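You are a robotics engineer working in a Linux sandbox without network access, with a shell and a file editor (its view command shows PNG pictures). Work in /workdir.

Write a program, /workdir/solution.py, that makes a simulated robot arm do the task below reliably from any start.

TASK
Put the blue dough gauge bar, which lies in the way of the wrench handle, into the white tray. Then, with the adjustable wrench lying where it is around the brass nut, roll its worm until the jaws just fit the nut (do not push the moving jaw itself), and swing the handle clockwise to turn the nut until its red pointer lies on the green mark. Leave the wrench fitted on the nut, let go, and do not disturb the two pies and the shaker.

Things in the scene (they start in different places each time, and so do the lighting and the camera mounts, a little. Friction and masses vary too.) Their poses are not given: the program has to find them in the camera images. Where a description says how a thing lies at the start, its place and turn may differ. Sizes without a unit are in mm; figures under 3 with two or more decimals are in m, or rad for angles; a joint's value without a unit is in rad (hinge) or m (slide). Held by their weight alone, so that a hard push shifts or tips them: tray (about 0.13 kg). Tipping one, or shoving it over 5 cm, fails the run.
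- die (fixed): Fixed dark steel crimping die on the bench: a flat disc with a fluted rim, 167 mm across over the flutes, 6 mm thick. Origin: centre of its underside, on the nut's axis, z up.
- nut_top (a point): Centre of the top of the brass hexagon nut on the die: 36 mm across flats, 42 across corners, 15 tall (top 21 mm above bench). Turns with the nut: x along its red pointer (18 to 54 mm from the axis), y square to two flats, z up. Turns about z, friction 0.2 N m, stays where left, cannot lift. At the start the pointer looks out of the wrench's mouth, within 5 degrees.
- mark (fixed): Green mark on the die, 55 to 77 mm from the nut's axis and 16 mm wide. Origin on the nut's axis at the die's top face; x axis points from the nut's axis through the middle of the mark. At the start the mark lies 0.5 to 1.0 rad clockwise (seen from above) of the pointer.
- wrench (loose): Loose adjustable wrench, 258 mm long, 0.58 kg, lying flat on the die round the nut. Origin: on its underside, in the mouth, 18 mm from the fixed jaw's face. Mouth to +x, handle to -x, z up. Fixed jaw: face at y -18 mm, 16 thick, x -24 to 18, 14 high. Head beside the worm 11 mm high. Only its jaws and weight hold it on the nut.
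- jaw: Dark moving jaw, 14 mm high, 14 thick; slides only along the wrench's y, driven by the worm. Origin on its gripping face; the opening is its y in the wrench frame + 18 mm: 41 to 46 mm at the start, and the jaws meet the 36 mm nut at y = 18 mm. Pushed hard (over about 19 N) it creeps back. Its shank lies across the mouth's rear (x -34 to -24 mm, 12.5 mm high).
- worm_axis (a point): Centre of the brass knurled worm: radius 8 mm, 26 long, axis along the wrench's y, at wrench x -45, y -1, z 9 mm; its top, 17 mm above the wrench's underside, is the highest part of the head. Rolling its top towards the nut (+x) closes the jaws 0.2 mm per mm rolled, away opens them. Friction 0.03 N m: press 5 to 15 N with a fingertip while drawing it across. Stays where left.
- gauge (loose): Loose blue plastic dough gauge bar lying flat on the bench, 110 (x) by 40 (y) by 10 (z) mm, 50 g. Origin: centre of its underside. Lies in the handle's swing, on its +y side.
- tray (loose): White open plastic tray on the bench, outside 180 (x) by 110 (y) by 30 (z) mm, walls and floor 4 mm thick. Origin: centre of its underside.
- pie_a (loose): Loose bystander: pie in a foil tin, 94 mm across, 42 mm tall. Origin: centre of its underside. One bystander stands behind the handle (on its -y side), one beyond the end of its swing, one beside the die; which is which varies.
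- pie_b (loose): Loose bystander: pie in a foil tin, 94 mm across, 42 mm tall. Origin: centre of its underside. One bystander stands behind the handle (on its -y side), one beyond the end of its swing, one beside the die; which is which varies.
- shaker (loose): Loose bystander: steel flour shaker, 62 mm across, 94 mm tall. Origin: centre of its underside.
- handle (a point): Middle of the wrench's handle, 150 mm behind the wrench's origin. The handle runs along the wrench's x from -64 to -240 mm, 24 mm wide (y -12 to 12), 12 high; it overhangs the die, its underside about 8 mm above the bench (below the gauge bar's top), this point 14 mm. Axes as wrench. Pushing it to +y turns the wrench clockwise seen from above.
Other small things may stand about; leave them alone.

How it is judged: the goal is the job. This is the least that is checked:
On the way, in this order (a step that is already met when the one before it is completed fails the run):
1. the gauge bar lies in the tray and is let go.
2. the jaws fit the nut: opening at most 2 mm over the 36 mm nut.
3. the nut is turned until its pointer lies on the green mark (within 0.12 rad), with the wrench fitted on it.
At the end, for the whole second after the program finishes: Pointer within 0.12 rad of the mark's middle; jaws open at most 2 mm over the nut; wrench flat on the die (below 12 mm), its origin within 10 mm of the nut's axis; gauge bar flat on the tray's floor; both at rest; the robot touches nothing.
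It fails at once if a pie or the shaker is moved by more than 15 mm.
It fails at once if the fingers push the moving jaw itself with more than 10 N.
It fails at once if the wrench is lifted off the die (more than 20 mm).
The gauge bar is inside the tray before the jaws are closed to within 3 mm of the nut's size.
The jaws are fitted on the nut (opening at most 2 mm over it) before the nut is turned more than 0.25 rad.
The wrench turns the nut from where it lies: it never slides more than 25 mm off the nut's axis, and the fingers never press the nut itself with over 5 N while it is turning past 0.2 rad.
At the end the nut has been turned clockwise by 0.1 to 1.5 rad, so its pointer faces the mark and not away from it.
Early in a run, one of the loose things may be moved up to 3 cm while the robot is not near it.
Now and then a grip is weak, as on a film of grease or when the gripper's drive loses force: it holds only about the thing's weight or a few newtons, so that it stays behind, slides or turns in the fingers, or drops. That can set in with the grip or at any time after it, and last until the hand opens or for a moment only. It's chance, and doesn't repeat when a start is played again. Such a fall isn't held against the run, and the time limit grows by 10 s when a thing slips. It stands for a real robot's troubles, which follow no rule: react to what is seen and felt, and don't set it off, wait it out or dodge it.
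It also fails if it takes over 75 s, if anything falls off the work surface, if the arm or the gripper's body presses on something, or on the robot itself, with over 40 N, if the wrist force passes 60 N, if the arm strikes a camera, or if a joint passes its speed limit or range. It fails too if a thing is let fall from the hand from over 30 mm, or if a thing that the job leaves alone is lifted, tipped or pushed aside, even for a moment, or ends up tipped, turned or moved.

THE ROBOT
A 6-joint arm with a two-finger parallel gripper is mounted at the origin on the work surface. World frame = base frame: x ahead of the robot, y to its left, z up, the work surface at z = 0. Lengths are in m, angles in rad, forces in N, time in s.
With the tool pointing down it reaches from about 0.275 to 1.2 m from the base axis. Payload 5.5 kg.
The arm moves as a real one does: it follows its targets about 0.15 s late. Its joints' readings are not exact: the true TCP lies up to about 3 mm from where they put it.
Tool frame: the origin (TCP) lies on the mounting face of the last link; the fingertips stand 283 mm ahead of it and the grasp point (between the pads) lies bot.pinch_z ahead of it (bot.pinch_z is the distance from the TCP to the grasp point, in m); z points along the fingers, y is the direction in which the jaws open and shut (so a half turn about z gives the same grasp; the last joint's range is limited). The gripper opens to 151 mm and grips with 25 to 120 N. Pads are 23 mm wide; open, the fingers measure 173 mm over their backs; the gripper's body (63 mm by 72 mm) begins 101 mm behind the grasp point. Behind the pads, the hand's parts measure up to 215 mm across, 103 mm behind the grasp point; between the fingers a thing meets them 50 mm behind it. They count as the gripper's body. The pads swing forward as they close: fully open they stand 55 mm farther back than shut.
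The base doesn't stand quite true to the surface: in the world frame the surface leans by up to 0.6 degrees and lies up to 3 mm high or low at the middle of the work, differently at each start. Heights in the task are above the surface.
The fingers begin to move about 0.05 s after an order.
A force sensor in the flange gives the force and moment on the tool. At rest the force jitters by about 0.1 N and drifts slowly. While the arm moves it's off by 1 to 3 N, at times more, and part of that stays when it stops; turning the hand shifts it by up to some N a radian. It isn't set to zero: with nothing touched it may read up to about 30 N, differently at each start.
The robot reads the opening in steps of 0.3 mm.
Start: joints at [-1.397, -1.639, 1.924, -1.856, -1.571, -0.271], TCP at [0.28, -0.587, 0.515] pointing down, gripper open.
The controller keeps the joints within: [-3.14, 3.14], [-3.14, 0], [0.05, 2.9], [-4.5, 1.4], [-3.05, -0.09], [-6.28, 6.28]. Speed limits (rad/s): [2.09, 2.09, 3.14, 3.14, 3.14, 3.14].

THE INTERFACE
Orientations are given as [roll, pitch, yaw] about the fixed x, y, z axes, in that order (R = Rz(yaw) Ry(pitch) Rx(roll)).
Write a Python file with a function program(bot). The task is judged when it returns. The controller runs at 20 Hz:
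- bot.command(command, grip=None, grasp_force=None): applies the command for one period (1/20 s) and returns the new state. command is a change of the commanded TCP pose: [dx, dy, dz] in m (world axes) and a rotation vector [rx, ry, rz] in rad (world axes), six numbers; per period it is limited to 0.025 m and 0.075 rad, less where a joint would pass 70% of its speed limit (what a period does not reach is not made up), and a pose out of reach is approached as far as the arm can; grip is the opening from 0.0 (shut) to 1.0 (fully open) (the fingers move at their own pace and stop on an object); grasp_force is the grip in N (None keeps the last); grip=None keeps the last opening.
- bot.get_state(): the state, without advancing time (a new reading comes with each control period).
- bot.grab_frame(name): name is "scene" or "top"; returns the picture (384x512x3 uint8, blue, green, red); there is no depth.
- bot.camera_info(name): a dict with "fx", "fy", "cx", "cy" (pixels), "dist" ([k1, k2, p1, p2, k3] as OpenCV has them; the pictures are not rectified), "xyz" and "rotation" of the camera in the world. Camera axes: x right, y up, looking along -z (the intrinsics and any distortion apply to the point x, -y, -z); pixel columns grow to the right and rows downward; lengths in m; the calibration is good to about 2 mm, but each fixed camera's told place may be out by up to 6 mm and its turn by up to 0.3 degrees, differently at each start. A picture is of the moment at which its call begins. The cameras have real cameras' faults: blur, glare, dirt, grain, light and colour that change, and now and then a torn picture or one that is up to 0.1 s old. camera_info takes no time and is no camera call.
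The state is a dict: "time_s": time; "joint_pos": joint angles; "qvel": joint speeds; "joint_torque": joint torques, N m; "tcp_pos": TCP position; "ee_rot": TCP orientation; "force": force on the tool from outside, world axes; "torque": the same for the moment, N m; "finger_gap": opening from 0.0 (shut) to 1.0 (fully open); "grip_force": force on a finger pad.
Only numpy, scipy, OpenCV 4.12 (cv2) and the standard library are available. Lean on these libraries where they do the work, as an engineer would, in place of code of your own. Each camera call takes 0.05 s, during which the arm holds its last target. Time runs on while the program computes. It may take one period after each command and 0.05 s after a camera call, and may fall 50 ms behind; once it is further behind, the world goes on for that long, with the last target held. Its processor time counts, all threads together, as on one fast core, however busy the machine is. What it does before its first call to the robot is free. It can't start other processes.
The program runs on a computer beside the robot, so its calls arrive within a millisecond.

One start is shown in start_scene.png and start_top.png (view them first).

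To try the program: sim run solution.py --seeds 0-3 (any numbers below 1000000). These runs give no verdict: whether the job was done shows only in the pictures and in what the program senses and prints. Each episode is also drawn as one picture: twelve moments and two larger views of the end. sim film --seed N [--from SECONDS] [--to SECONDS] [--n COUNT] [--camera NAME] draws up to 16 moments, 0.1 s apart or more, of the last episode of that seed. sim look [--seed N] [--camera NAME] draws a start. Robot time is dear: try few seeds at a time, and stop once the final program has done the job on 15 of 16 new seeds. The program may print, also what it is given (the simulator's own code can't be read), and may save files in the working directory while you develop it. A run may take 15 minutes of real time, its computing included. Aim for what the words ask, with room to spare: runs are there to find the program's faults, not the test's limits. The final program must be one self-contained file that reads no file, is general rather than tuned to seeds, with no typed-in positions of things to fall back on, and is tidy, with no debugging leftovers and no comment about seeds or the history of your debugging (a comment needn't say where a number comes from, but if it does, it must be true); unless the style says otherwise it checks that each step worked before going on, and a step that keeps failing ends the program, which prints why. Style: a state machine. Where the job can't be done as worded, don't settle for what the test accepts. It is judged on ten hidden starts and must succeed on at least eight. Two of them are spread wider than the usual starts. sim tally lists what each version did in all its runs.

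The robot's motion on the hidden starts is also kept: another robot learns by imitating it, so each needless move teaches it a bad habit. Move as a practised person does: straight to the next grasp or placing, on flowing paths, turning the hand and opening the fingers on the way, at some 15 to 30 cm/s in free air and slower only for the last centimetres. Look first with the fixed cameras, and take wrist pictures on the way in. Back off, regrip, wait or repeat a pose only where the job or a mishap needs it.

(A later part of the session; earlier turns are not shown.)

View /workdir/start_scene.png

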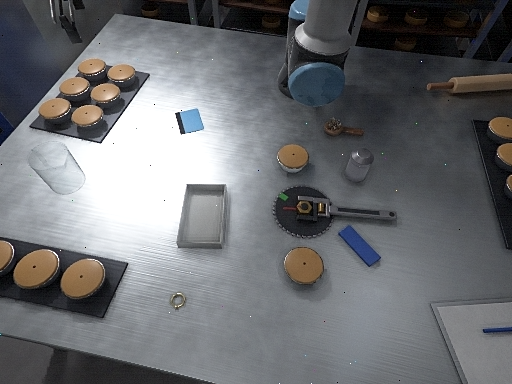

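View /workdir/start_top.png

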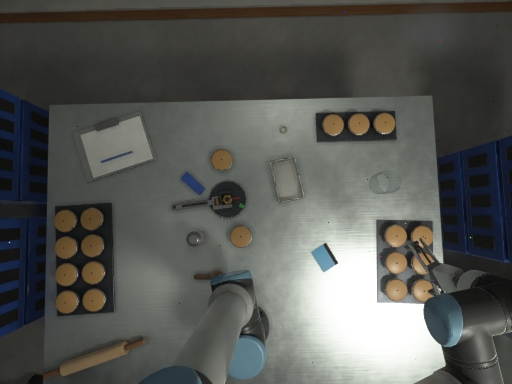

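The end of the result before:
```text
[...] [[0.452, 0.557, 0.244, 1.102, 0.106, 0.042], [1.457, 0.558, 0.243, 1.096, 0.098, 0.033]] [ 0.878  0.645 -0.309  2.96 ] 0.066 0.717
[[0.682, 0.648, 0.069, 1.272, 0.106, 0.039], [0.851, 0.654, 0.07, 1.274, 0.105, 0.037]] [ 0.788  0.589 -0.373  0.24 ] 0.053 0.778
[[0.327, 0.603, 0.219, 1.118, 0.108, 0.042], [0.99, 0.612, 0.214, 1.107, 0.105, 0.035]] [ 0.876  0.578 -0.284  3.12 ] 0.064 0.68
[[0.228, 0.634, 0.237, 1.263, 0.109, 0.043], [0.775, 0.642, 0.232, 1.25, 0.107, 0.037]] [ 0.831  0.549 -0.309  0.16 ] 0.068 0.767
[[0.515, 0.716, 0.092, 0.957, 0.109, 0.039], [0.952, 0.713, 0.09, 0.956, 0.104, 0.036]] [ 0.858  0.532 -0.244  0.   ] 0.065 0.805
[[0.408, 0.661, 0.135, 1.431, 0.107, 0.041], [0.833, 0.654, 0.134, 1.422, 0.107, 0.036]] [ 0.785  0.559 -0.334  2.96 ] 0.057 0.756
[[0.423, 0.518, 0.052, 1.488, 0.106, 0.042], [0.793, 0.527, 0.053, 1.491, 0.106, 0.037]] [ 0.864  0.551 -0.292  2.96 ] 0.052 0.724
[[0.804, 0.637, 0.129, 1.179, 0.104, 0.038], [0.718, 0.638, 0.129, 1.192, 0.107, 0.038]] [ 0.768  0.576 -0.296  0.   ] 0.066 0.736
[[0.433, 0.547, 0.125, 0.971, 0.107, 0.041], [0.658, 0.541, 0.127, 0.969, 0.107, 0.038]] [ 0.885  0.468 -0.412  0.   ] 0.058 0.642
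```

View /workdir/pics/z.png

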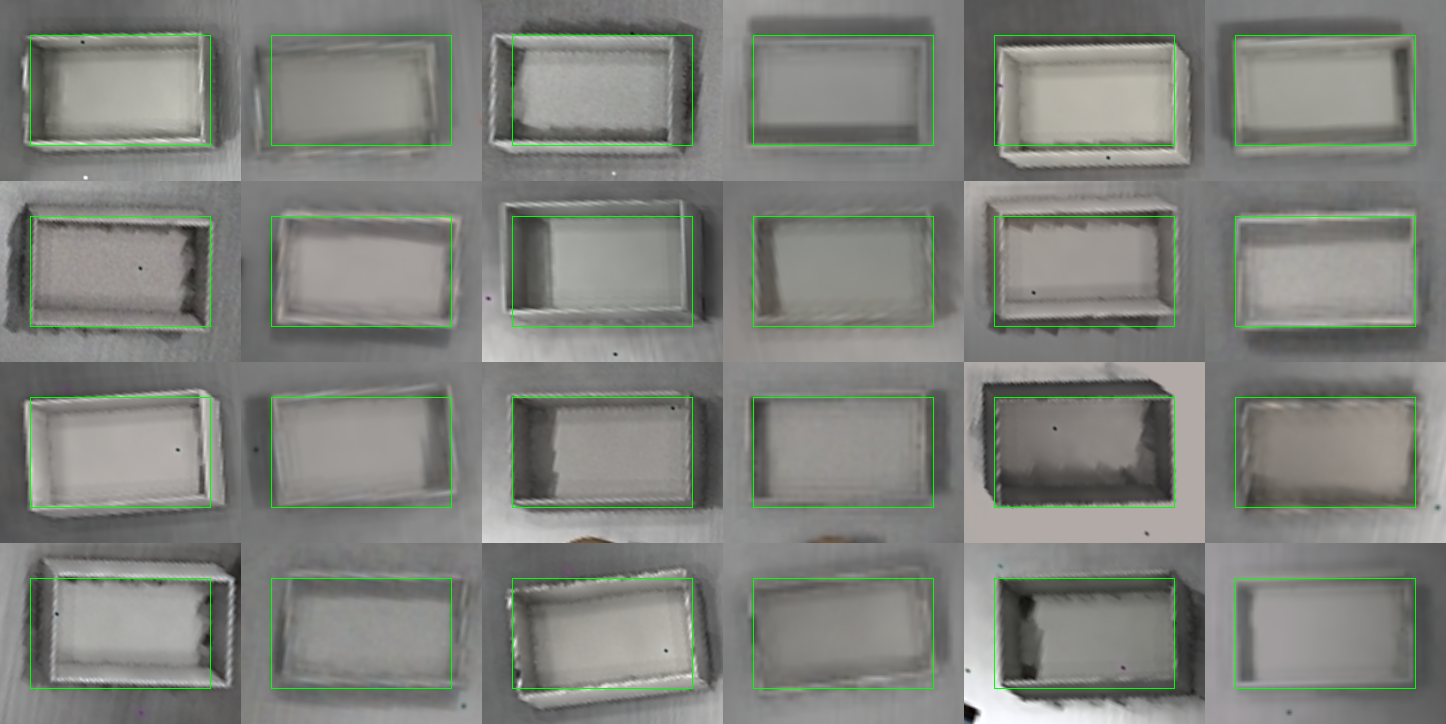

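```bash
cd /workdir; cat > dev/exp1_body.py <<'E'

import pickle,time
class Arm:
    def __init__(s,bot):
        s.bot=bot; s.st=bot.get_state(); s.p=s.st['tcp_pos'].copy(); s.yaw=s.st['ee_rot'][2]; s.log=[]; s.tag=''; s.g=1.
    def step(s,p=None,yaw=None,g=None,f=None):
        p=s.p if p is None else np.array(p); yaw=s.yaw if yaw is None else yaw
        if g is not None: s.g=g
        s.st=s.bot.command([*(p-s.p),0,0,yaw-s.yaw],s.g,f); s.p=p.copy(); s.yaw=yaw
        s.log.append((s.tag,s.p.copy(),s.yaw,s.st))
    def move(s,p,yaw=None,g=None,v=.2):
        p0=s.p.copy();y0=s.yaw;yaw=y0 if yaw is None else yaw
        n=int(max(np.linalg.norm(p-p0)/v,abs(yaw-y0)/.8,.2)*20*1.5)
        for i in range(1,n+1):
            u=i/n;u=u*u*(3-2*u); s.step(p0+(p-p0)*u,y0+(yaw-y0)*u,g)
    def wait(s,n,g=None):
        F=[]
        for i in range(n): s.step(g=g);F.append(s.st['force'])
        return np.mean(F[-3:],0)
    def touch(s,th=4,v=.01,lim=.08):
        f0=s.wait(8);z0=s.p[2]
        while s.st['force'][2]-f0[2]<th and s.p[2]>z0-lim: s.step(s.p-[0,0,v*.05])
        return f0
def program(bot):
    V=[View(Camera(bot.camera_info(n)),[bot.grab_frame(n)]) for n in('scene','top')]
    cs=[find_nut(v)[0] for v in V]; a=np.mean([handle_angle(v,c)[0] for v,c in zip(V,cs)]); c=np.mean(cs,0)
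    print(cs,a)
    A=Arm(bot); yaw=A.yaw+wrap(a-A.yaw,np.pi); u=unit(a); frames={}
    def snap(k): frames[k]=[bot.grab_frame(n) for n in('scene','top')]
    A.tag='go';A.move(np.array([.4,-.3,.45]),yaw,0.)
    q=np.array([.41,-.21])
    A.move(np.array([*q,.283+.012]))
    for g in (0,.26,.45):
        A.wait(12,g);A.tag='touch%g'%g
        f0=A.touch(); f=A.wait(8);print(g,A.st['finger_gap'],A.p,A.st['tcp_pos'],f-f0); snap(A.tag)
        A.tag='up';A.move(A.p+[0,0,.004])
    A.move(np.array([*q,.42]),g=0.)
    w=c-.045*u
    A.move(np.array([*w,.42]));A.move(np.array([*w,.283+.033]))
    for k in range(5):
        A.tag='down%d'%k
        f0=A.touch(2); A.tag='press%d'%k
        def reg(F=10): return np.clip((F-(A.st['force'][2]-f0[2]))*.00002,-.0003,.0003)
        for i in range(10): A.step(A.p-[0,0,reg()])
        A.tag='draw%d'%k; z0=A.p[2]
        for i in range(40):
            A.step(A.p+[*(u*.0007),-reg()])
            if A.st['force'][2]-f0[2]<3 or A.p[2]<z0-.0012:break
        A.tag='up';A.move(A.p+[0,0,.005]); 
        if k==0: w=A.p[:2]-u*.024
        A.move(np.array([*w,A.p[2]])); snap('s%d'%k)
    A.move(A.p+[0,0,.12]);A.move(A.p+[-.1,-.2,0]);snap('end')
    pickle.dump(dict(log=A.log,c=c,a=a,frames=frames,info=[bot.camera_info(n) for n in('scene','top')]),open('/workdir/data/exp1.pkl','wb'))
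E
cat dev/vis.py dev/exp1_body.py > dev/exp1.py; time sim run dev/exp1.py --seeds 3; ls pics; python3 -c "import matplotlib"
```

```text
seed 3: stopped at 6.65 s: the force at the wrist passed 60 N (6.65 s)
  peaks (forces smoothed over 0.04 s; joint_speed as a share of its limit): {'wrist_N': 61.98, 'joint_speed': 0.13}
  printed:
    [array([ 0.59060001, -0.1132    ]), array([ 0.58960003, -0.1178    ])] 5.095000000000001
seed 3 drawn, picture: /workdir/pics/film_13_3.png
1 run
all_scene.png
all_top.png
film_13_3.png
look_1.png
r.png
z.png

real	0m11.690s
user	0m0.050s
sys	0m0.004s
Traceback (most recent call last):
  File "<string>", line 1, in <module>
    import matplotlib
ModuleNotFoundError: No module named 'matplotlib'
```

View /workdir/pics/film_13_3.png

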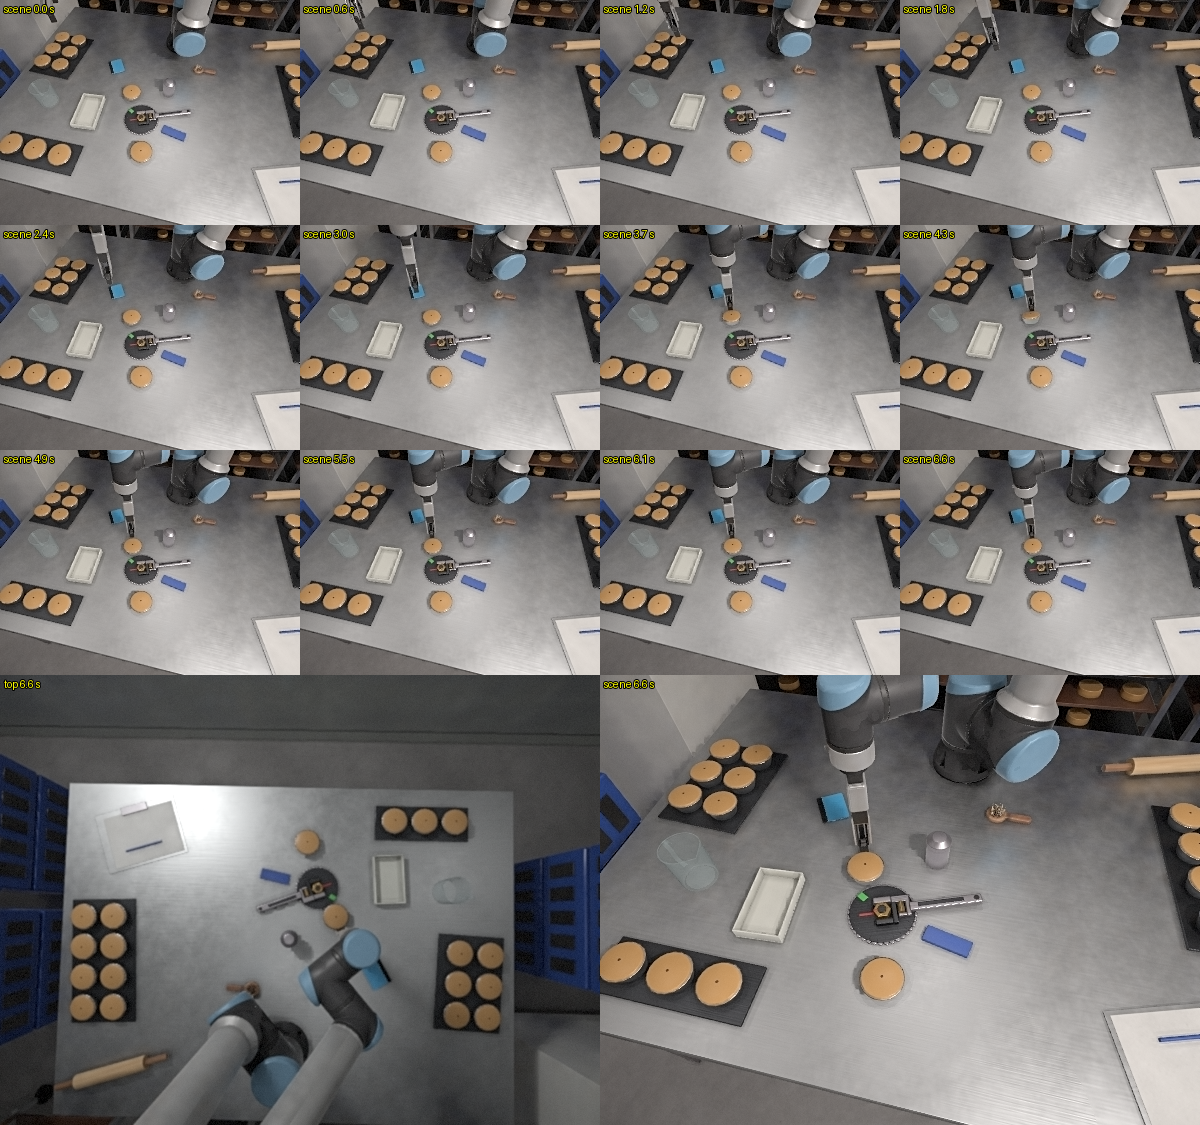

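```bash
cd /workdir; python3 - <<'E'
s=open('dev/exp1_body.py').read()
s=s.replace("q=np.array([.41,-.21])","q=np.array([.41,-.28])").replace("v=.01,lim","v=.003,lim").replace(".283+.012",".283+.007").replace(".283+.033",".283+.029")
s=s.replace("        return f0\n","        s.step([*s.p[:2],s.p[2]+v*.1])\n        return f0\n")
s=s.replace("def program(bot):","def program(bot):\n    K={}\n    try: prog(bot,K)\n    finally: pickle.dump(K,open('/workdir/data/exp1.pkl','wb'))\ndef prog(bot,K):")
s=s.replace("frames={}\n","frames={}\n    K.update(log=A.log,c=c,a=a,frames=frames,info=[bot.camera_info(n) for n in('scene','top')])\n")
s=s[:s.index("    pickle.dump(dict(log")]
s=s.replace("*.00002","*.000004").replace("A.p+[0,0,.004]","A.p+[0,0,.001]")
s=s.replace("s.log.append((s.tag,s.p.copy(),s.yaw,s.st))","s.log.append((s.tag,s.p.copy(),s.yaw,s.st))\n        if s.st['force'][2]-s.log[0][3]['force'][2]>30: pickle.dump(s.log,open('/workdir/data/panic.pkl','wb'))")
open('dev/exp1_body.py','w').write(s)
E
cat dev/vis.py dev/exp1_body.py > dev/exp1.py; time sim run dev/exp1.py --seeds 3
cat > dev/l.py <<'E'
import pickle,numpy as np,sys
K=pickle.load(open('data/exp1.pkl','rb'));L=K['log'];a=K['a'];c=K['c']
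R=np.array([[np.cos(a),np.sin(a),0],[-np.sin(a),np.cos(a),0],[0,0,1]]);o=np.array([*c,.283])
f0=L[0][3]['force'];t0=L[0][3]['torque']
np.set_printoptions(suppress=True,precision=2,linewidth=200)
for i,(t,p,y,s) in enumerate(L):
    near=any(l[0]!=t for l in L[i:i+16])
    if t.startswith(('press','draw')) and t[-1] in sys.argv[1] or (t.startswith(('touch0','down0')) and near): print(t,round(s['time_s'],2),R@(p-o)*1e3,R@(s['tcp_pos']-o)*1e3,R@(s['force']-f0),R@(s['torque']-t0))
E
python3 dev/l.py 01234
```

```text
seed 3: ran (50.4 s)
  peaks (forces smoothed over 0.04 s; joint_speed as a share of its limit): {'wrist_N': 36.52, 'joint_speed': 0.19}
  printed:
    [array([ 0.59060001, -0.1132    ]), array([ 0.58960003, -0.1178    ])] 5.095000000000001
    0 0.0 [ 0.41    -0.28     0.27815] [ 0.41005986 -0.27998173  0.27834247] [-2.59598564  4.31549348  9.15305728]
    0.26 0.26076923076923075 [ 0.41    -0.28     0.27585] [ 0.41004587 -0.28002274  0.27602078] [-2.73656126  2.64032556  6.86547737]
    0.45 0.45000000000000007 [ 0.41   -0.28    0.2707] [ 0.41003571 -0.28000087  0.27087389] [-2.90862103  3.50238725  9.88718656]
seed 3 drawn, picture: /workdir/pics/film_14_3.png
1 run
touch0 8.45 [  85.37 -228.49   -4.4 ] [  85.36 -228.49   -3.97] [ 0.11 -0.17 -0.01] [ 0.01  0.01 -0.01]
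touch0 8.5 [  85.37 -228.49   -4.55] [  85.36 -228.48   -4.11] [ 0.16 -0.38  0.07] [ 0.01  0.01 -0.  ]
touch0 8.55 [  85.37 -228.49   -4.7 ] [  85.37 -228.49   -4.26] [ 0.39 -0.29 -0.06] [ 0.01  0.01 -0.  ]
touch0 8.6 [  85.37 -228.49   -4.85] [  85.37 -228.49   -4.42] [-0.   -0.06  0.11] [0.01 0.02 0.01]
touch0 8.65 [  85.37 -228.49   -5.  ] [  85.37 -228.49   -4.56] [-0.09 -0.08  0.94] [ 0.04  0.03 -0.01]
touch0 8.7 [  85.37 -228.49   -5.15] [  85.4  -228.46   -4.64] [-3.65 -0.31  7.69] [0.05 1.43 0.02]
touch0 8.75 [  85.37 -228.49   -4.85] [  85.41 -228.44   -4.69] [-6.65 -1.09 13.76] [-0.37  2.69  0.03]
touch0 8.8 [  85.37 -228.49   -4.85] [  85.4  -228.44   -4.69] [-6.62 -1.19 12.67] [-0.38  2.5   0.02]
touch0 8.85 [  85.37 -228.49   -4.85] [  85.4  -228.43   -4.66] [-5.4  -1.17 11.19] [-0.31  2.21  0.03]
touch0 8.9 [  85.37 -228.49   -4.85] [  85.39 -228.42   -4.64] [-5.4  -1.01 10.17] [-0.28  2.07  0.04]
touch0 8.95 [  85.37 -228.49   -4.85] [  85.39 -228.43   -4.67] [-5.19 -1.3  10.17] [-0.25  1.98  0.02]
touch0 9.0 [  85.37 -228.49   -4.85] [  85.38 -228.44   -4.68] [-4.76 -0.58  9.56] [-0.25  1.94  0.03]
touch0 9.05 [  85.37 -228.49   -4.85] [  85.4  -228.44   -4.64] [-5.29 -0.99  9.4 ] [-0.24  1.92  0.03]
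touch0 9.1 [  85.37 -228.49   -4.85] [  85.37 -228.43   -4.67] [-4.99 -0.66  9.65] [-0.23  1.92  0.03]
touch0 9.15 [  85.37 -228.49   -4.85] [  85.37 -228.43   -4.66] [-4.74 -1.04  9.53] [-0.22  1.9   0.04]
touch0.26 11.5 [  85.37 -228.49   -6.7 ] [  85.36 -228.48   -6.27] [-0.31 -0.14 -0.22] [0.02 0.01 0.01]
touch0.26 11.55 [  85.37 -228.49   -6.85] [  85.37 -228.49   -6.4 ] [ 0.11 -0.23 -0.21] [ 0.02  0.   -0.01]
touch0.26 11.6 [  85.37 -228.49   -7.  ] [  85.36 -228.49   -6.56] [ 0.27 -0.36 -0.22] [ 0.02  0.01 -0.  ]
touch0.26 11.65 [  85.37 -228.49   -7.15] [  85.37 -228.49   -6.72] [-0.09 -0.18  0.02] [ 0.01  0.   -0.  ]
touch0.26 11.7 [  85.37 -228.49   -7.3 ] [  85.38 -228.49   -6.86] [ 0.16 -0.21  0.08] [ 0.03  0.01 -0.01]
touch0.26 11.75 [  85.37 -228.49   -7.45] [  85.38 -228.47   -6.99] [-1.82 -0.79  4.26] [-0.01  0.77  0.04]
touch0.26 11.8 [  85.37 -228.49   -7.15] [  85.4  -228.46   -7.05] [-5.12 -1.57 10.11] [-0.24  1.91  0.12]
touch0.26 11.85 [  85.37 -228.49   -7.15] [  85.4  -228.45   -7.04] [-4.75 -1.77  9.54] [-0.33  1.89  0.11]
touch0.26 11.9 [  85.37 -228.49   -7.15] [  85.39 -228.46   -7.01] [-4.12 -1.73  8.2 ] [-0.27  1.67  0.09]
touch0.26 11.95 [  85.37 -228.49   -7.15] [  85.38 -228.46   -6.99] [-3.68 -1.34  7.25] [-0.26  1.51  0.09]
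touch0.26 12.0 [  85.37 -228.49   -7.15] [  85.39 -228.44   -7.  ] [-3.68 -1.03  7.4 ] [-0.24  1.42  0.08]
touch0.26 12.05 [  85.37 -228.49   -7.15] [  85.37 -228.45   -7.01] [-3.49 -1.41  6.83] [-0.24  1.39  0.07]
touch0.26 12.1 [  85.37 -228.49   -7.15] [  85.38 -228.45   -7.01] [-3.46 -1.59  7.23] [-0.23  1.35  0.09]
touch0.26 12.15 [  85.37 -228.49   -7.15] [  85.38 -228.46   -7.02] [-3.46 -1.39  7.08] [-0.22  1.35  0.09]
touch0.26 12.2 [  85.37 -228.49   -7.15] [  85.4  -228.46   -6.98] [-3.56 -1.67  6.66] [-0.22  1.35  0.07]
touch0.45 15.5 [  85.37 -228.49  -11.85] [  85.37 -228.47  -11.4 ] [-0.17  0.15  0.2 ] [ 0.02  0.02 -0.01]
touch0.45 15.55 [  85.37 -228.49  -12.  ] [  85.34 -228.48  -11.57] [ 0.07  0.03 -0.17] [ 0.02 -0.01 -0.  ]
touch0.45 15.6 [  85.37 -228.49  -12.15] [  85.36 -228.49  -11.72] [-0.42  0.11 -0.17] [0.02 0.02 0.  ]
touch0.45 15.65 [  85.37 -228.49  -12.3 ] [  85.36 -228.49  -11.86] [0.05 0.39 0.23] [ 0.02  0.01 -0.01]
touch0.45 15.7 [  85.37 -228.49  -12.45] [  85.37 -228.47  -11.99] [0.2  0.28 0.25] [ 0.01  0.01 -0.01]
touch0.45 15.75 [  85.37 -228.49  -12.6 ] [  85.38 -228.46  -12.11] [-3.22 -1.04  7.9 ] [-0.17  1.34  0.13]
touch0.45 15.8 [  85.37 -228.49  -12.3 ] [  85.4  -228.46  -12.17] [-6.   -2.39 13.24] [-0.41  2.4   0.23]
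touch0.45 15.85 [  85.37 -228.49  -12.3 ] [  85.4  -228.45  -12.14] [-6.12 -2.41 12.71] [-0.46  2.35  0.23]
touch0.45 15.9 [  85.37 -228.49  -12.3 ] [  85.41 -228.46  -12.12] [-5.58 -2.58 11.09] [-0.43  2.11  0.2 ]
touch0.45 15.95 [  85.37 -228.49  -12.3 ] [  85.37 -228.46  -12.13] [-4.98 -2.03 10.42] [-0.4   1.96  0.19]
touch0.45 16.0 [  85.37 -228.49  -12.3 ] [  85.37 -228.46  -12.14] [-4.51 -1.78  9.95] [-0.38  1.88  0.18]
touch0.45 16.05 [  85.37 -228.49  -12.3 ] [  85.39 -228.46  -12.12] [-4.47 -1.7   9.69] [-0.37  1.82  0.18]
touch0.45 16.1 [  85.37 -228.49  -12.3 ] [  85.38 -228.46  -12.13] [-4.59 -1.38  9.58] [-0.37  1.81  0.19]
touch0.45 16.15 [  85.37 -228.49  -12.3 ] [  85.39 -228.46  -12.12] [-4.5  -1.42  9.59] [-0.37  1.79  0.19]
touch0.45 16.2 [  85.37 -228.49  -12.3 ] [  85.38 -228.46  -12.13] [-4.45 -1.78  9.58] [-0.36  1.8   0.18]
down0 23.25 [-45.   -0.   21.8] [-45.01   0.02  22.24] [-0.24  0.22  0.3 ] [0.03 0.01 0.01]
down0 23.3 [-45.    -0.    21.65] [-45.01  -0.01  22.07] [0.3  0.67 0.07] [0.01 0.   0.01]
down0 23.35 [-45.   -0.   21.5] [-45.01   0.01  21.93] [0.11 0.3  0.3 ] [ 0.04  0.01 -0.01]
down0 23.4 [-45.    -0.    21.35] [-45.01   0.    21.8 ] [0.19 0.47 0.18] [ 0.01 -0.   -0.  ]
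down0 23.45 [-45.   -0.   21.2] [-45.01   0.    21.63] [-0.19  0.27  0.08] [ 0.03 -0.   -0.  ]
down0 23.5 [-45.    -0.    21.05] [-45.01   0.    21.49] [ 0.38  0.44 -0.1 ] [0.01 0.02 0.  ]
down0 23.55 [-45.   -0.   20.9] [-45.01  -0.01  21.34] [-0.02  0.82  0.32] [ 0.01 -0.01 -0.  ]
down0 23.6 [-45.    -0.    20.75] [-45.01   0.02  21.2 ] [0.16 0.29 0.1 ] [ 0.03  0.   -0.  ]
down0 23.65 [-45.   -0.   20.6] [-44.99   0.    21.05] [-0.17  0.55  0.3 ] [ 0.02 -0.01  0.02]
down0 23.7 [-45.    -0.    20.45] [-45.01  -0.    20.87] [-0.22  0.18  0.29] [ 0.03  0.   -0.  ]
down0 23.75 [-45.   -0.   20.3] [-45.01   0.01  20.73] [-0.22  0.27  0.2 ] [ 0.01 -0.    0.01]
down0 23.8 [-45.    -0.    20.15] [-45.02   0.    20.58] [-0.24  0.35  0.38] [ 0.02  0.01 -0.  ]
down0 23.85 [-45.  -0.  20.] [-45.     0.01  20.43] [-0.19 -0.05  0.41] [0.01 0.01 0.  ]
down0 23.9 [-45.    -0.    19.85] [-44.99   0.02  20.32] [-0.51  0.2   2.54] [-0.08  0.18 -0.01]
down0 23.95 [-45.    -0.    20.15] [-44.98   0.04  20.24] [-1.55 -0.99  4.7 ] [-0.35  0.49 -0.01]
press0 24.0 [-45.    -0.    20.13] [-44.97   0.04  20.24] [-1.53 -0.93  4.71] [-0.43  0.57 -0.  ]
press0 24.05 [-45.   -0.   20.1] [-44.98   0.04  20.26] [-1.45 -0.88  4.5 ] [-0.41  0.53 -0.01]
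press0 24.1 [-45.    -0.    20.08] [-44.98   0.04  20.25] [-1.27 -1.12  4.46] [-0.4   0.51 -0.01]
press0 24.15 [-45.    -0.    20.06] [-44.99   0.04  20.24] [-1.59 -1.06  4.25] [-0.42  0.53 -0.01]
press0 24.2 [-45.    -0.    20.03] [-44.99   0.03  20.21] [-1.45 -0.83  4.45] [-0.43  0.56 -0.  ]
press0 24.25 [-45.    -0.    20.01] [-44.98   0.05  20.22] [-1.63 -1.27  4.84] [-0.47  0.6  -0.01]
press0 24.3 [-45.    -0.    19.99] [-44.99   0.05  20.21] [-1.93 -1.47  5.33] [-0.5   0.63  0.01]
press0 24.35 [-45.    -0.    19.97] [-44.99   0.05  20.19] [-1.86 -1.03  5.46] [-0.54  0.68  0.01]
press0 24.4 [-45.    -0.    19.95] [-44.99   0.05  20.18] [-2.   -1.57  5.69] [-0.59  0.71 -0.01]
press0 24.45 [-45.    -0.    19.93] [-44.97   0.06  20.19] [-1.7  -1.55  5.97] [-0.59  0.73 -0.01]
draw0 24.5 [-44.3    0.    19.91] [-44.95   0.04  20.18] [-2.41 -1.46  6.29] [-0.58  0.79  0.  ]
draw0 24.55 [-43.6    0.    19.89] [-44.75   0.05  20.16] [-2.69 -1.19  6.34] [-0.44  0.95 -0.  ]
draw0 24.6 [-42.9    0.    19.88] [-44.41   0.09  20.17] [-2.65 -0.29  6.62] [-0.18  1.01 -0.  ]
draw0 24.65 [-42.2    0.    19.86] [-43.93   0.1   20.15] [-2.66  0.37  6.02] [-0.03  1.   -0.02]
draw0 24.7 [-41.5    0.    19.85] [-43.35   0.13  20.19] [-2.27  0.41  6.15] [ 0.05  0.98 -0.02]
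draw0 24.75 [-40.8    0.    19.83] [-42.71   0.13  20.18] [-2.72  0.06  6.09] [ 0.04  1.02 -0.01]
draw0 24.8 [-40.1    0.    19.81] [-42.05   0.14  20.15] [-2.75 -0.04  5.96] [ 0.07  1.   -0.02]
draw0 24.85 [-39.4    0.    19.79] [-41.36   0.16  20.17] [-2.96  0.11  6.21] [ 0.06  1.02 -0.02]
draw0 24.9 [-38.7    0.    19.78] [-40.7    0.15  20.12] [-4.73  0.09  7.63] [-0.01  1.69 -0.02]
draw0 24.95 [-38.     0.    19.77] [-40.03   0.15  20.11] [-4.71 -0.31  8.29] [-0.14  1.7  -0.01]
draw0 25.0 [-37.3    0.    19.76] [-39.34   0.15  20.11] [-4.96 -0.67  8.42] [-0.26  1.72 -0.01]
draw0 25.05 [-36.6    0.    19.75] [-38.64   0.14  20.1 ] [-5.25 -0.53  8.6 ] [-0.33  1.73 -0.02]
draw0 25.1 [-35.9    0.    19.74] [-37.94   0.14  20.09] [-5.13 -0.7   8.93] [-0.35  1.74 -0.01]
draw0 25.15 [-35.2    0.    19.74] [-37.25   0.13  20.08] [-5.   -0.41  8.96] [-0.35  1.75 -0.01]
draw0 25.2 [-34.5    0.    19.73] [-36.52   0.15  20.1 ] [-5.11 -0.99  8.92] [-0.34  1.76 -0.01]
draw0 25.25 [-33.8    0.    19.73] [-35.85   0.16  20.07] [-4.98 -0.17  8.61] [-0.36  1.78 -0.  ]
draw0 25.3 [-33.1    0.    19.72] [-35.14   0.14  20.07] [-4.96 -0.82  8.94] [-0.34  1.78  0.  ]
draw0 25.35 [-32.4    0.    19.71] [-34.45   0.14  20.06] [-4.64 -0.81  8.8 ] [-0.36  1.79 -0.01]
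draw0 25.4 [-31.7    0.    19.71] [-33.74   0.15  20.06] [-4.96 -0.89  8.98] [-0.37  1.81  0.  ]
draw0 25.45 [-31.    0.   19.7] [-33.03   0.15  20.06] [-4.93 -0.8   9.24] [-0.38  1.81 -0.01]
draw0 25.5 [-30.3   0.   19.7] [-32.34   0.16  20.07] [-4.7  -1.25  8.85] [-0.39  1.82  0.01]
draw0 25.55 [-29.6    0.    19.69] [-31.64   0.14  20.05] [-4.98 -0.85  9.23] [-0.39  1.83  0.  ]
draw0 25.6 [-28.9    0.    19.69] [-30.95   0.14  20.05] [-4.67 -1.14  8.69] [-0.41  1.79  0.01]
draw0 25.65 [-28.2    0.    19.68] [-30.26   0.13  20.01] [-4.53 -0.91  8.66] [-0.38  1.72  0.01]
draw0 25.7 [-27.5    0.    19.67] [-29.54   0.14  20.02] [-3.89 -1.02  7.63] [-0.3   1.6   0.02]
draw0 25.75 [-26.8    0.    19.66] [-28.84   0.12  19.98] [-4.27 -0.32  6.28] [-0.21  1.49  0.  ]
draw0 25.8 [-26.1    0.    19.65] [-28.16   0.1   19.91] [-3.96  0.03  5.33] [-0.07  1.42 -0.  ]
draw0 25.85 [-25.4    0.    19.62] [-27.5    0.09  19.84] [-2.68  0.17  4.28] [0.01 1.12 0.01]
draw0 25.9 [-24.7   0.   19.6] [-26.76   0.06  19.79] [-0.9   0.12  1.55] [ 0.04  0.3  -0.01]
press1 28.7 [-48.7    0.    20.08] [-48.68   0.05  20.22] [-1.84 -1.45  5.32] [-0.53  0.7  -0.  ]
press1 28.75 [-48.7    0.    20.06] [-48.66   0.05  20.23] [-1.51 -1.03  5.03] [-0.52  0.66 -0.  ]
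press1 28.8 [-48.7    0.    20.04] [-48.68   0.05  20.25] [-1.43 -1.39  5.07] [-0.51  0.64 -0.01]
press1 28.85 [-48.7    0.    20.03] [-48.68   0.04  20.23] [-1.3  -1.32  5.2 ] [-0.5   0.63 -0.01]
press1 28.9 [-48.7    0.    20.01] [-48.7    0.05  20.23] [-1.46 -1.15  5.26] [-0.53  0.66 -0.01]
press1 28.95 [-48.7    0.    19.99] [-48.67   0.06  20.25] [-1.34 -1.37  5.53] [-0.54  0.7  -0.01]
press1 29.0 [-48.7    0.    19.97] [-48.69   0.05  20.22] [-1.92 -1.24  5.3 ] [-0.57  0.72 -0.02]
press1 29.05 [-48.7    0.    19.96] [-48.7    0.05  20.19] [-2.13 -1.55  5.56] [-0.6   0.76 -0.  ]
press1 29.1 [-48.7    0.    19.94] [-48.67   0.06  20.2 ] [-1.99 -1.46  6.03] [-0.63  0.78 -0.02]
press1 29.15 [-48.7    0.    19.92] [-48.69   0.06  20.19] [-1.98 -1.67  6.15] [-0.66  0.83 -0.  ]
draw1 29.2 [-48.     0.    19.91] [-48.64   0.06  20.19] [-2.45 -1.87  6.52] [-0.69  0.97 -0.01]
draw1 29.25 [-47.3   0.   19.9] [-48.49   0.03  20.15] [-4.17 -1.58  7.79] [-0.7   1.46 -0.01]
draw1 29.3 [-46.6    0.    19.89] [-48.18   0.06  20.14] [-4.17 -1.64  8.58] [-0.73  1.62 -0.02]
draw1 29.35 [-45.9    0.    19.88] [-47.7    0.07  20.14] [-4.09 -1.47  8.14] [-0.62  1.64 -0.02]
draw1 29.4 [-45.2    0.    19.88] [-47.13   0.08  20.12] [-4.65 -1.02  8.48] [-0.47  1.65  0.  ]
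draw1 29.45 [-44.5    0.    19.87] [-46.49   0.1   20.14] [-4.57 -0.31  7.95] [-0.27  1.69  0.  ]
draw1 29.5 [-43.8    0.    19.87] [-45.83   0.12  20.14] [-4.67 -0.8   7.7 ] [-0.28  1.71 -0.  ]
draw1 29.55 [-43.1    0.    19.86] [-45.16   0.11  20.13] [-4.34 -0.66  7.58] [-0.28  1.7   0.01]
draw1 29.6 [-42.4    0.    19.85] [-44.46   0.12  20.15] [-4.61 -0.62  7.59] [-0.3   1.71 -0.  ]
draw1 29.65 [-41.7    0.    19.84] [-43.78   0.12  20.12] [-4.47 -0.6   7.42] [-0.28  1.72 -0.01]
draw1 29.7 [-41.     0.    19.83] [-43.07   0.12  20.14] [-4.46 -0.38  7.66] [-0.29  1.73 -0.  ]
draw1 29.75 [-40.3    0.    19.82] [-42.37   0.14  20.11] [-4.54 -0.15  8.06] [-0.3   1.73  0.01]
draw1 29.8 [-39.6    0.    19.82] [-41.67   0.13  20.13] [-4.95 -1.02  8.17] [-0.31  1.76 -0.  ]
draw1 29.85 [-38.9    0.    19.81] [-40.98   0.13  20.11] [-4.82 -0.45  8.16] [-0.32  1.75 -0.01]
draw1 29.9 [-38.2   0.   19.8] [-40.27   0.14  20.11] [-4.44 -0.56  8.17] [-0.31  1.76 -0.  ]
draw1 29.95 [-37.5   0.   19.8] [-39.56   0.12  20.11] [-4.64 -0.65  8.44] [-0.38  1.76  0.01]
draw1 30.0 [-36.8    0.    19.79] [-38.86   0.12  20.09] [-4.33 -0.88  8.66] [-0.37  1.76  0.  ]
draw1 30.05 [-36.1    0.    19.79] [-38.17   0.12  20.09] [-4.55 -0.77  8.54] [-0.39  1.75  0.  ]
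draw1 30.1 [-35.4    0.    19.78] [-37.45   0.13  20.1 ] [-4.71 -0.91  8.59] [-0.39  1.76 -0.  ]
draw1 30.15 [-34.7    0.    19.78] [-36.76   0.13  20.09] [-4.85 -1.2   8.52] [-0.38  1.78  0.  ]
draw1 30.2 [-34.     0.    19.78] [-36.06   0.13  20.09] [-4.51 -1.29  8.5 ] [-0.39  1.79  0.02]
draw1 30.25 [-33.3    0.    19.77] [-35.36   0.12  20.11] [-4.9  -1.15  8.64] [-0.41  1.78 -0.  ]
draw1 30.3 [-32.6    0.    19.77] [-34.66   0.13  20.08] [-4.6  -1.25  8.55] [-0.41  1.79  0.01]
draw1 30.35 [-31.9    0.    19.76] [-33.97   0.14  20.09] [-4.5  -1.18  8.74] [-0.42  1.8   0.  ]
draw1 30.4 [-31.2    0.    19.76] [-33.27   0.14  20.1 ] [-4.63 -1.21  9.03] [-0.41  1.82  0.01]
draw1 30.45 [-30.5    0.    19.75] [-32.56   0.13  20.07] [-4.22 -0.9   8.51] [-0.42  1.81  0.03]
draw1 30.5 [-29.8    0.    19.75] [-31.87   0.13  20.06] [-4.78 -1.22  8.08] [-0.42  1.82  0.01]
draw1 30.55 [-29.1    0.    19.74] [-31.16   0.13  20.05] [-4.15 -0.6   8.01] [-0.23  1.84  0.01]
draw1 30.6 [-28.4    0.    19.74] [-30.46   0.15  20.06] [-4.61 -0.45  8.17] [-0.04  1.81  0.  ]
draw1 30.65 [-27.7    0.    19.73] [-29.77   0.16  20.07] [-4.58  0.24  7.31] [0.13 1.74 0.01]
draw1 30.7 [-27.     0.    19.72] [-29.05   0.15  20.03] [-4.43  0.84  6.28] [ 0.26  1.64 -0.01]
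draw1 30.75 [-26.3    0.    19.71] [-28.37   0.14  20.  ] [-4.09  1.25  4.78] [ 0.41  1.54 -0.02]
draw1 30.8 [-25.6    0.    19.69] [-27.69   0.13  19.91] [-3.46  0.64  3.75] [ 0.18  1.09 -0.  ]
draw1 30.85 [-24.9    0.    19.66] [-26.96   0.09  19.87] [-1.09  0.05  1.36] [ 0.07  0.3  -0.01]
press2 33.65 [-48.7    0.    20.14] [-48.68   0.04  20.24] [-1.34 -1.08  4.62] [-0.43  0.58 -0.  ]
press2 33.7 [-48.7    0.    20.12] [-48.68   0.05  20.27] [-1.31 -1.    4.61] [-0.41  0.54  0.01]
press2 33.75 [-48.7   0.   20.1] [-48.69   0.03  20.25] [-1.08 -1.21  4.11] [-0.42  0.52 -0.02]
press2 33.8 [-48.7    0.    20.07] [-48.69   0.04  20.25] [-1.21 -0.98  4.23] [-0.4   0.55 -0.01]
press2 33.85 [-48.7    0.    20.05] [-48.69   0.05  20.26] [-1.8  -1.36  4.39] [-0.44  0.56 -0.01]
press2 33.9 [-48.7    0.    20.03] [-48.71   0.03  20.23] [-1.5  -1.14  4.67] [-0.45  0.59 -0.01]
press2 33.95 [-48.7    0.    20.01] [-48.7    0.04  20.23] [-1.35 -1.17  4.54] [-0.49  0.63 -0.01]
press2 34.0 [-48.7    0.    19.99] [-48.68   0.05  20.23] [-1.65 -1.42  5.35] [-0.53  0.67 -0.01]
press2 34.05 [-48.7    0.    19.97] [-48.68   0.06  20.21] [-2.1  -1.48  5.75] [-0.56  0.72 -0.02]
press2 34.1 [-48.7    0.    19.95] [-48.68   0.05  20.2 ] [-2.13 -1.68  5.9 ] [-0.6   0.75 -0.01]
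draw2 34.15 [-48.     0.    19.94] [-48.65   0.04  20.18] [-2.35 -1.85  6.14] [-0.64  0.91 -0.02]
draw2 34.2 [-47.3    0.    19.92] [-48.47   0.03  20.16] [-3.71 -1.61  7.33] [-0.68  1.46 -0.01]
draw2 34.25 [-46.6    0.    19.91] [-48.18   0.05  20.16] [-4.3  -1.63  7.81] [-0.67  1.6  -0.  ]
draw2 34.3 [-45.9   0.   19.9] [-47.71   0.06  20.14] [-4.1  -1.28  8.11] [-0.59  1.64 -0.  ]
draw2 34.35 [-45.2   0.   19.9] [-47.13   0.09  20.17] [-4.33 -0.55  7.71] [-0.4   1.65 -0.01]
draw2 34.4 [-44.5    0.    19.89] [-46.49   0.09  20.14] [-4.92 -1.05  7.45] [-0.3   1.83 -0.01]
draw2 34.45 [-43.8    0.    19.88] [-45.88   0.09  20.12] [-7.21 -0.66  9.6 ] [-0.35  2.75 -0.  ]
draw2 34.5 [-43.1    0.    19.88] [-45.29   0.1   20.07] [-10.14  -1.42  11.71] [-0.48  3.91  0.  ]
draw2 34.55 [-42.4    0.    19.88] [-44.74   0.12  20.04] [-13.23  -1.13  14.44] [-0.64  5.25  0.02]
draw2 34.6 [-41.7   0.   19.9] [-44.19   0.08  19.95] [-17.22  -1.8   17.38] [-0.82  6.71  0.03]
draw2 34.65 [-41.     0.    19.93] [-43.65   0.1   19.93] [-21.54  -2.41  20.36] [-0.96  8.28  0.02]
draw2 34.7 [-40.3    0.    19.97] [-43.13   0.09  19.87] [-25.19  -2.55  23.78] [-1.11  9.87  0.03]
draw2 34.75 [-39.6    0.    20.03] [-42.52   0.1   19.88] [-21.74  -2.43  21.89] [-0.9   8.64  0.03]
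draw2 34.8 [-38.9    0.    20.08] [-41.72   0.12  19.95] [-18.    -1.38  16.43] [-0.42  6.86  0.02]
draw2 34.85 [-38.2   0.   20.1] [-40.9    0.11  20.03] [-13.6   -0.58  12.67] [-0.18  5.3   0.03]
draw2 34.9 [-37.5    0.    20.11] [-40.06   0.11  20.1 ] [-10.92   0.13  10.3 ] [-0.05  4.23  0.02]
draw2 34.95 [-36.8    0.    20.11] [-39.24   0.09  20.12] [-9.32  0.42  8.39] [0.01 3.5  0.01]
draw2 35.0 [-36.1    0.    20.11] [-38.47   0.1   20.18] [-8.19  0.42  7.45] [0.05 3.11 0.02]
draw2 35.05 [-35.4   0.   20.1] [-37.74   0.09  20.15] [-8.39 -0.2   7.09] [ 0.03  3.   -0.  ]
draw2 35.1 [-34.7    0.    20.09] [-37.01   0.09  20.16] [-7.77 -0.38  7.33] [0.02 2.94 0.01]
draw2 35.15 [-34.     0.    20.08] [-36.3    0.08  20.14] [-8.01  0.06  7.53] [0.01 3.01 0.01]
draw2 35.2 [-33.3    0.    20.07] [-35.63   0.09  20.12] [-8.16  0.06  7.44] [-0.01  3.16  0.01]
draw2 35.25 [-32.6    0.    20.06] [-34.92   0.08  20.1 ] [-8.83 -0.35  7.69] [-0.04  3.3   0.  ]
draw2 35.3 [-31.9    0.    20.05] [-34.24   0.09  20.13] [-9.06 -0.29  8.56] [-0.07  3.45  0.  ]
draw2 35.35 [-31.2    0.    20.04] [-33.54   0.09  20.1 ] [-9.02  0.18  8.97] [-0.06  3.58 -0.01]
draw2 35.4 [-30.5    0.    20.04] [-32.87   0.07  20.06] [-10.11  -0.19   9.24] [-0.08  3.86  0.01]
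draw2 35.45 [-29.8    0.    20.04] [-32.19   0.09  20.08] [-10.47  -0.22   9.69] [-0.09  4.02  0.01]
draw2 35.5 [-29.1    0.    20.03] [-31.49   0.09  20.06] [-10.33  -0.74   9.6 ] [-0.09  4.05 -0.01]
draw2 35.55 [-28.4    0.    20.03] [-30.82   0.07  20.05] [-11.02  -0.52  10.01] [-0.08  4.14 -0.02]
draw2 35.6 [-27.7    0.    20.03] [-30.11   0.09  20.05] [-10.01  -0.41   9.13] [-0.05  3.94 -0.  ]
draw2 35.65 [-27.     0.    20.03] [-29.37   0.08  20.08] [-7.87 -0.14  7.45] [-0.    3.1   0.01]
draw2 35.7 [-26.3    0.    20.02] [-28.6    0.08  20.09] [-4.46  0.24  4.61] [0.05 1.7  0.01]
draw2 35.75 [-25.6   0.   20. ] [-27.77   0.05  20.11] [-0.59  0.37  1.33] [0.04 0.47 0.  ]
press3 38.65 [-48.7    0.    20.18] [-48.68   0.04  20.27] [-0.98 -1.12  4.  ] [-0.37  0.5  -0.  ]
press3 38.7 [-48.7    0.    20.15] [-48.68   0.04  20.28] [-0.92 -0.91  3.94] [-0.35  0.48 -0.01]
press3 38.75 [-48.7    0.    20.13] [-48.71   0.05  20.27] [-1.01 -0.75  3.69] [-0.35  0.48  0.  ]
press3 38.8 [-48.7   0.   20.1] [-48.67   0.04  20.27] [-0.86 -0.91  4.08] [-0.35  0.47 -0.01]
press3 38.85 [-48.7    0.    20.08] [-48.69   0.04  20.27] [-1.01 -0.91  3.86] [-0.38  0.49 -0.  ]
press3 38.9 [-48.7    0.    20.06] [-48.69   0.04  20.26] [-1.29 -1.03  4.64] [-0.41  0.55 -0.01]
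press3 38.95 [-48.7    0.    20.04] [-48.68   0.04  20.25] [-1.39 -1.35  4.71] [-0.44  0.58  0.  ]
press3 39.0 [-48.7    0.    20.02] [-48.69   0.05  20.24] [-1.28 -1.46  4.93] [-0.46  0.63 -0.01]
press3 39.05 [-48.7   0.   20. ] [-48.68   0.05  20.23] [-1.31 -1.28  5.39] [-0.5   0.66 -0.  ]
press3 39.1 [-48.7    0.    19.98] [-48.69   0.05  20.21] [-1.19 -1.67  5.94] [-0.56  0.72  0.01]
draw3 39.15 [-48.     0.    19.96] [-48.67   0.05  20.2 ] [-2.11 -1.74  6.33] [-0.59  0.85  0.  ]
draw3 39.2 [-47.3    0.    19.95] [-48.46   0.02  20.2 ] [-3.47 -1.67  7.41] [-0.67  1.49 -0.03]
draw3 39.25 [-46.6    0.    19.94] [-48.22   0.03  20.13] [-7.23 -1.92 10.02] [-0.77  2.77  0.01]
draw3 39.3 [-45.9    0.    19.94] [-47.88   0.04  20.06] [-11.11  -1.85  13.08] [-0.89  4.43 -0.01]
draw3 39.35 [-45.2    0.    19.95] [-47.47   0.05  20.  ] [-15.73  -2.48  16.87] [-1.03  6.36  0.01]
draw3 39.4 [-44.5    0.    19.98] [-47.03   0.05  19.93] [-20.48  -2.9   20.42] [-1.15  8.08  0.02]
draw3 39.45 [-43.8    0.    20.02] [-46.58   0.06  19.89] [-24.29  -3.26  23.58] [-1.3   9.59  0.02]
draw3 39.5 [-43.1    0.    20.08] [-46.07   0.05  19.86] [-25.19  -2.98  23.92] [-1.21  9.64  0.03]
draw3 39.55 [-42.4    0.    20.13] [-45.28   0.08  19.97] [-18.44  -1.49  17.76] [-0.65  7.07  0.01]
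draw3 39.6 [-41.7    0.    20.17] [-44.39   0.09  20.08] [-12.96  -0.88  11.8 ] [-0.25  5.    0.02]
draw3 39.65 [-41.     0.    20.17] [-43.53   0.09  20.13] [-10.     0.04   9.03] [-0.02  3.65  0.01]
draw3 39.7 [-40.3    0.    20.17] [-42.69   0.09  20.19] [-7.56 -0.15  7.03] [0.03 2.77 0.01]
draw3 39.75 [-39.6    0.    20.16] [-41.91   0.08  20.2 ] [-6.1   0.03  6.13] [0.05 2.37 0.02]
draw3 39.8 [-38.9    0.    20.14] [-41.16   0.09  20.22] [-5.79 -0.15  5.74] [0.05 2.27 0.02]
draw3 39.85 [-38.2    0.    20.13] [-40.46   0.08  20.2 ] [-6.47 -0.45  5.69] [0.03 2.37 0.03]
draw3 39.9 [-37.5    0.    20.11] [-39.75   0.07  20.19] [-6.89 -0.29  6.04] [-0.01  2.56  0.01]
draw3 39.95 [-36.8   0.   20.1] [-39.06   0.07  20.17] [-7.36 -0.48  6.84] [-0.03  2.75  0.01]
draw3 40.0 [-36.1    0.    20.08] [-38.38   0.07  20.17] [-8.09 -0.55  7.28] [-0.05  2.97  0.02]
draw3 40.05 [-35.4    0.    20.07] [-37.7    0.07  20.14] [-8.5  -0.53  7.81] [-0.06  3.17  0.01]
draw3 40.1 [-34.7    0.    20.07] [-37.02   0.07  20.12] [-8.3  -0.46  7.86] [-0.09  3.32  0.01]
draw3 40.15 [-34.     0.    20.06] [-36.33   0.08  20.12] [-8.75 -0.54  8.27] [-0.08  3.45  0.  ]
draw3 40.2 [-33.3    0.    20.05] [-35.66   0.07  20.11] [-8.98 -0.74  8.91] [-0.07  3.52  0.01]
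draw3 40.25 [-32.6    0.    20.05] [-34.95   0.09  20.13] [-9.4  -0.46  8.81] [-0.07  3.6  -0.01]
draw3 40.3 [-31.9    0.    20.04] [-34.27   0.08  20.1 ] [-9.81 -0.2   8.75] [-0.07  3.64  0.01]
draw3 40.35 [-31.2    0.    20.04] [-33.56   0.09  20.11] [-9.25 -0.53  8.51] [-0.08  3.67  0.  ]
draw3 40.4 [-30.5    0.    20.03] [-32.87   0.09  20.09] [-9.4  -0.41  8.94] [-0.07  3.67  0.01]
draw3 40.45 [-29.8    0.    20.03] [-32.16   0.08  20.09] [-9.19 -0.06  8.86] [-0.06  3.65  0.01]
draw3 40.5 [-29.1    0.    20.03] [-31.46   0.09  20.08] [-9.08 -0.06  8.63] [-0.06  3.66 -0.  ]
draw3 40.55 [-28.4    0.    20.02] [-30.78   0.1   20.09] [-9.93 -0.84  8.73] [-0.07  3.91 -0.01]
draw3 40.6 [-27.7    0.    20.02] [-30.1    0.08  20.04] [-10.25  -0.57   9.2 ] [-0.05  3.96 -0.01]
draw3 40.65 [-27.     0.    20.01] [-29.38   0.08  20.04] [-8.79 -0.43  8.15] [-0.02  3.25 -0.  ]
draw3 40.7 [-26.3    0.    20.01] [-28.59   0.07  20.09] [-5.33 -0.55  5.09] [0.02 1.93 0.  ]
draw3 40.75 [-25.6    0.    19.99] [-27.78   0.05  20.08] [-1.87 -0.22  1.97] [ 0.02  0.57 -0.01]
press4 43.65 [-48.7    0.    20.17] [-48.68   0.04  20.29] [-1.14 -1.25  4.42] [-0.39  0.53 -0.  ]
press4 43.7 [-48.7    0.    20.14] [-48.67   0.05  20.3 ] [-1.33 -1.06  4.07] [-0.39  0.49 -0.  ]
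press4 43.75 [-48.7    0.    20.12] [-48.7    0.04  20.28] [-1.55 -0.64  3.65] [-0.36  0.48 -0.01]
press4 43.8 [-48.7    0.    20.09] [-48.71   0.03  20.26] [-1.46 -1.12  3.88] [-0.37  0.49 -0.01]
press4 43.85 [-48.7    0.    20.07] [-48.69   0.04  20.27] [-1.26 -0.96  4.81] [-0.38  0.53 -0.02]
press4 43.9 [-48.7    0.    20.05] [-48.69   0.04  20.27] [-1.63 -1.    4.59] [-0.42  0.56  0.  ]
press4 43.95 [-48.7    0.    20.03] [-48.71   0.03  20.23] [-1.53 -1.41  4.74] [-0.46  0.6  -0.02]
press4 44.0 [-48.7   0.   20. ] [-48.69   0.04  20.24] [-1.69 -1.33  5.43] [-0.49  0.66 -0.01]
press4 44.05 [-48.7    0.    19.99] [-48.69   0.05  20.23] [-1.72 -1.34  5.27] [-0.53  0.68 -0.01]
press4 44.1 [-48.7    0.    19.97] [-48.68   0.05  20.21] [-1.84 -1.65  5.79] [-0.57  0.72 -0.02]
draw4 44.15 [-48.     0.    19.95] [-48.66   0.04  20.2 ] [-2.31 -1.66  6.33] [-0.6   0.86 -0.  ]
draw4 44.2 [-47.3    0.    19.93] [-48.48   0.03  20.17] [-4.2  -2.21  7.22] [-0.7   1.52 -0.  ]
draw4 44.25 [-46.6    0.    19.92] [-48.23   0.05  20.13] [-7.55 -2.37  9.97] [-0.8   2.79  0.  ]
draw4 44.3 [-45.9    0.    19.92] [-47.88   0.04  20.06] [-11.53  -2.23  13.21] [-0.91  4.48 -0.  ]
draw4 44.35 [-45.2    0.    19.94] [-47.48   0.05  19.99] [-16.7   -2.53  17.1 ] [-1.08  6.38  0.01]
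draw4 44.4 [-44.5    0.    19.96] [-47.04   0.06  19.94] [-20.72  -3.02  20.61] [-1.17  8.12  0.02]
draw4 44.45 [-43.8    0.    20.01] [-46.56   0.05  19.88] [-24.46  -3.87  23.76] [-1.31  9.59  0.01]
draw4 44.5 [-43.1    0.    20.06] [-46.08   0.05  19.82] [-28.4   -3.73  26.51] [-1.42 11.19  0.03]
draw4 44.55 [-42.4    0.    20.13] [-45.38   0.08  19.94] [-21.28  -2.77  20.65] [-0.88  8.2   0.02]
draw4 44.6 [-41.7    0.    20.17] [-44.5    0.1   20.05] [-14.56  -1.04  13.88] [-0.33  5.67  0.02]
draw4 44.65 [-41.     0.    20.18] [-43.59   0.1   20.15] [-9.97 -0.01  9.45] [-0.09  3.84  0.02]
draw4 44.7 [-40.3    0.    20.18] [-42.73   0.09  20.2 ] [-6.98 -0.25  6.19] [0.02 2.68 0.01]
draw4 44.75 [-39.6    0.    20.17] [-41.91   0.09  20.22] [-5.71  0.29  5.61] [0.07 2.21 0.01]
draw4 44.8 [-38.9    0.    20.15] [-41.16   0.08  20.23] [-5.92  0.74  5.48] [0.05 2.16 0.02]
draw4 44.85 [-38.2    0.    20.13] [-40.44   0.07  20.21] [-5.92 -0.27  5.5 ] [0.03 2.28 0.01]
draw4 44.9 [-37.5    0.    20.11] [-39.75   0.06  20.2 ] [-6.8  -0.1   5.89] [0.01 2.5  0.02]
draw4 44.95 [-36.8    0.    20.09] [-39.06   0.06  20.17] [-6.97 -0.42  6.7 ] [-0.02  2.74  0.02]
draw4 45.0 [-36.1    0.    20.08] [-38.37   0.07  20.17] [-8.1  -0.35  7.04] [-0.05  2.97 -0.  ]
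draw4 45.05 [-35.4    0.    20.07] [-37.69   0.06  20.14] [-8.64 -0.39  7.89] [-0.07  3.19  0.  ]
draw4 45.1 [-34.7    0.    20.06] [-37.01   0.07  20.12] [-8.43 -0.65  7.84] [-0.09  3.36  0.01]
draw4 45.15 [-34.     0.    20.05] [-36.34   0.07  20.11] [-8.95 -0.25  7.91] [-0.08  3.5   0.01]
draw4 45.2 [-33.3    0.    20.04] [-35.64   0.07  20.11] [-9.06 -0.26  8.81] [-0.08  3.61  0.01]
draw4 45.25 [-32.6    0.    20.04] [-34.99   0.08  20.09] [-9.37 -0.03  8.9 ] [-0.09  3.71  0.01]
draw4 45.3 [-31.9    0.    20.03] [-34.25   0.09  20.1 ] [-9.56  0.05  8.93] [-0.1   3.77  0.01]
draw4 45.35 [-31.2    0.    20.03] [-33.57   0.09  20.09] [-9.9  -0.08  9.23] [-0.09  3.8   0.  ]
draw4 45.4 [-30.5    0.    20.03] [-32.89   0.1   20.08] [-9.97 -0.12  9.58] [-0.09  3.82 -0.  ]
draw4 45.45 [-29.8    0.    20.02] [-32.17   0.09  20.08] [-10.37  -0.01   9.43] [-0.08  3.81  0.01]
draw4 45.5 [-29.1    0.    20.02] [-31.48   0.09  20.08] [-10.2   -0.55   9.7 ] [-0.07  3.79 -0.01]
draw4 45.55 [-28.4    0.    20.02] [-30.8    0.09  20.06] [-9.93 -0.2   9.25] [-0.07  3.94 -0.  ]
draw4 45.6 [-27.7    0.    20.02] [-30.1    0.08  20.05] [-10.07  -0.54   9.31] [-0.07  3.87 -0.01]
draw4 45.65 [-27.     0.    20.01] [-29.4    0.08  20.05] [-8.44 -0.29  8.06] [0.   3.26 0.01]
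draw4 45.7 [-26.3    0.    20.01] [-28.61   0.08  20.06] [-5.19 -0.12  5.15] [ 0.03  1.97 -0.  ]
draw4 45.75 [-25.6    0.    19.99] [-27.79   0.06  20.09] [-1.99 -0.14  2.21] [ 0.03  0.58 -0.  ]

real	1m15.935s
user	0m0.030s
sys	0m0.004s
```

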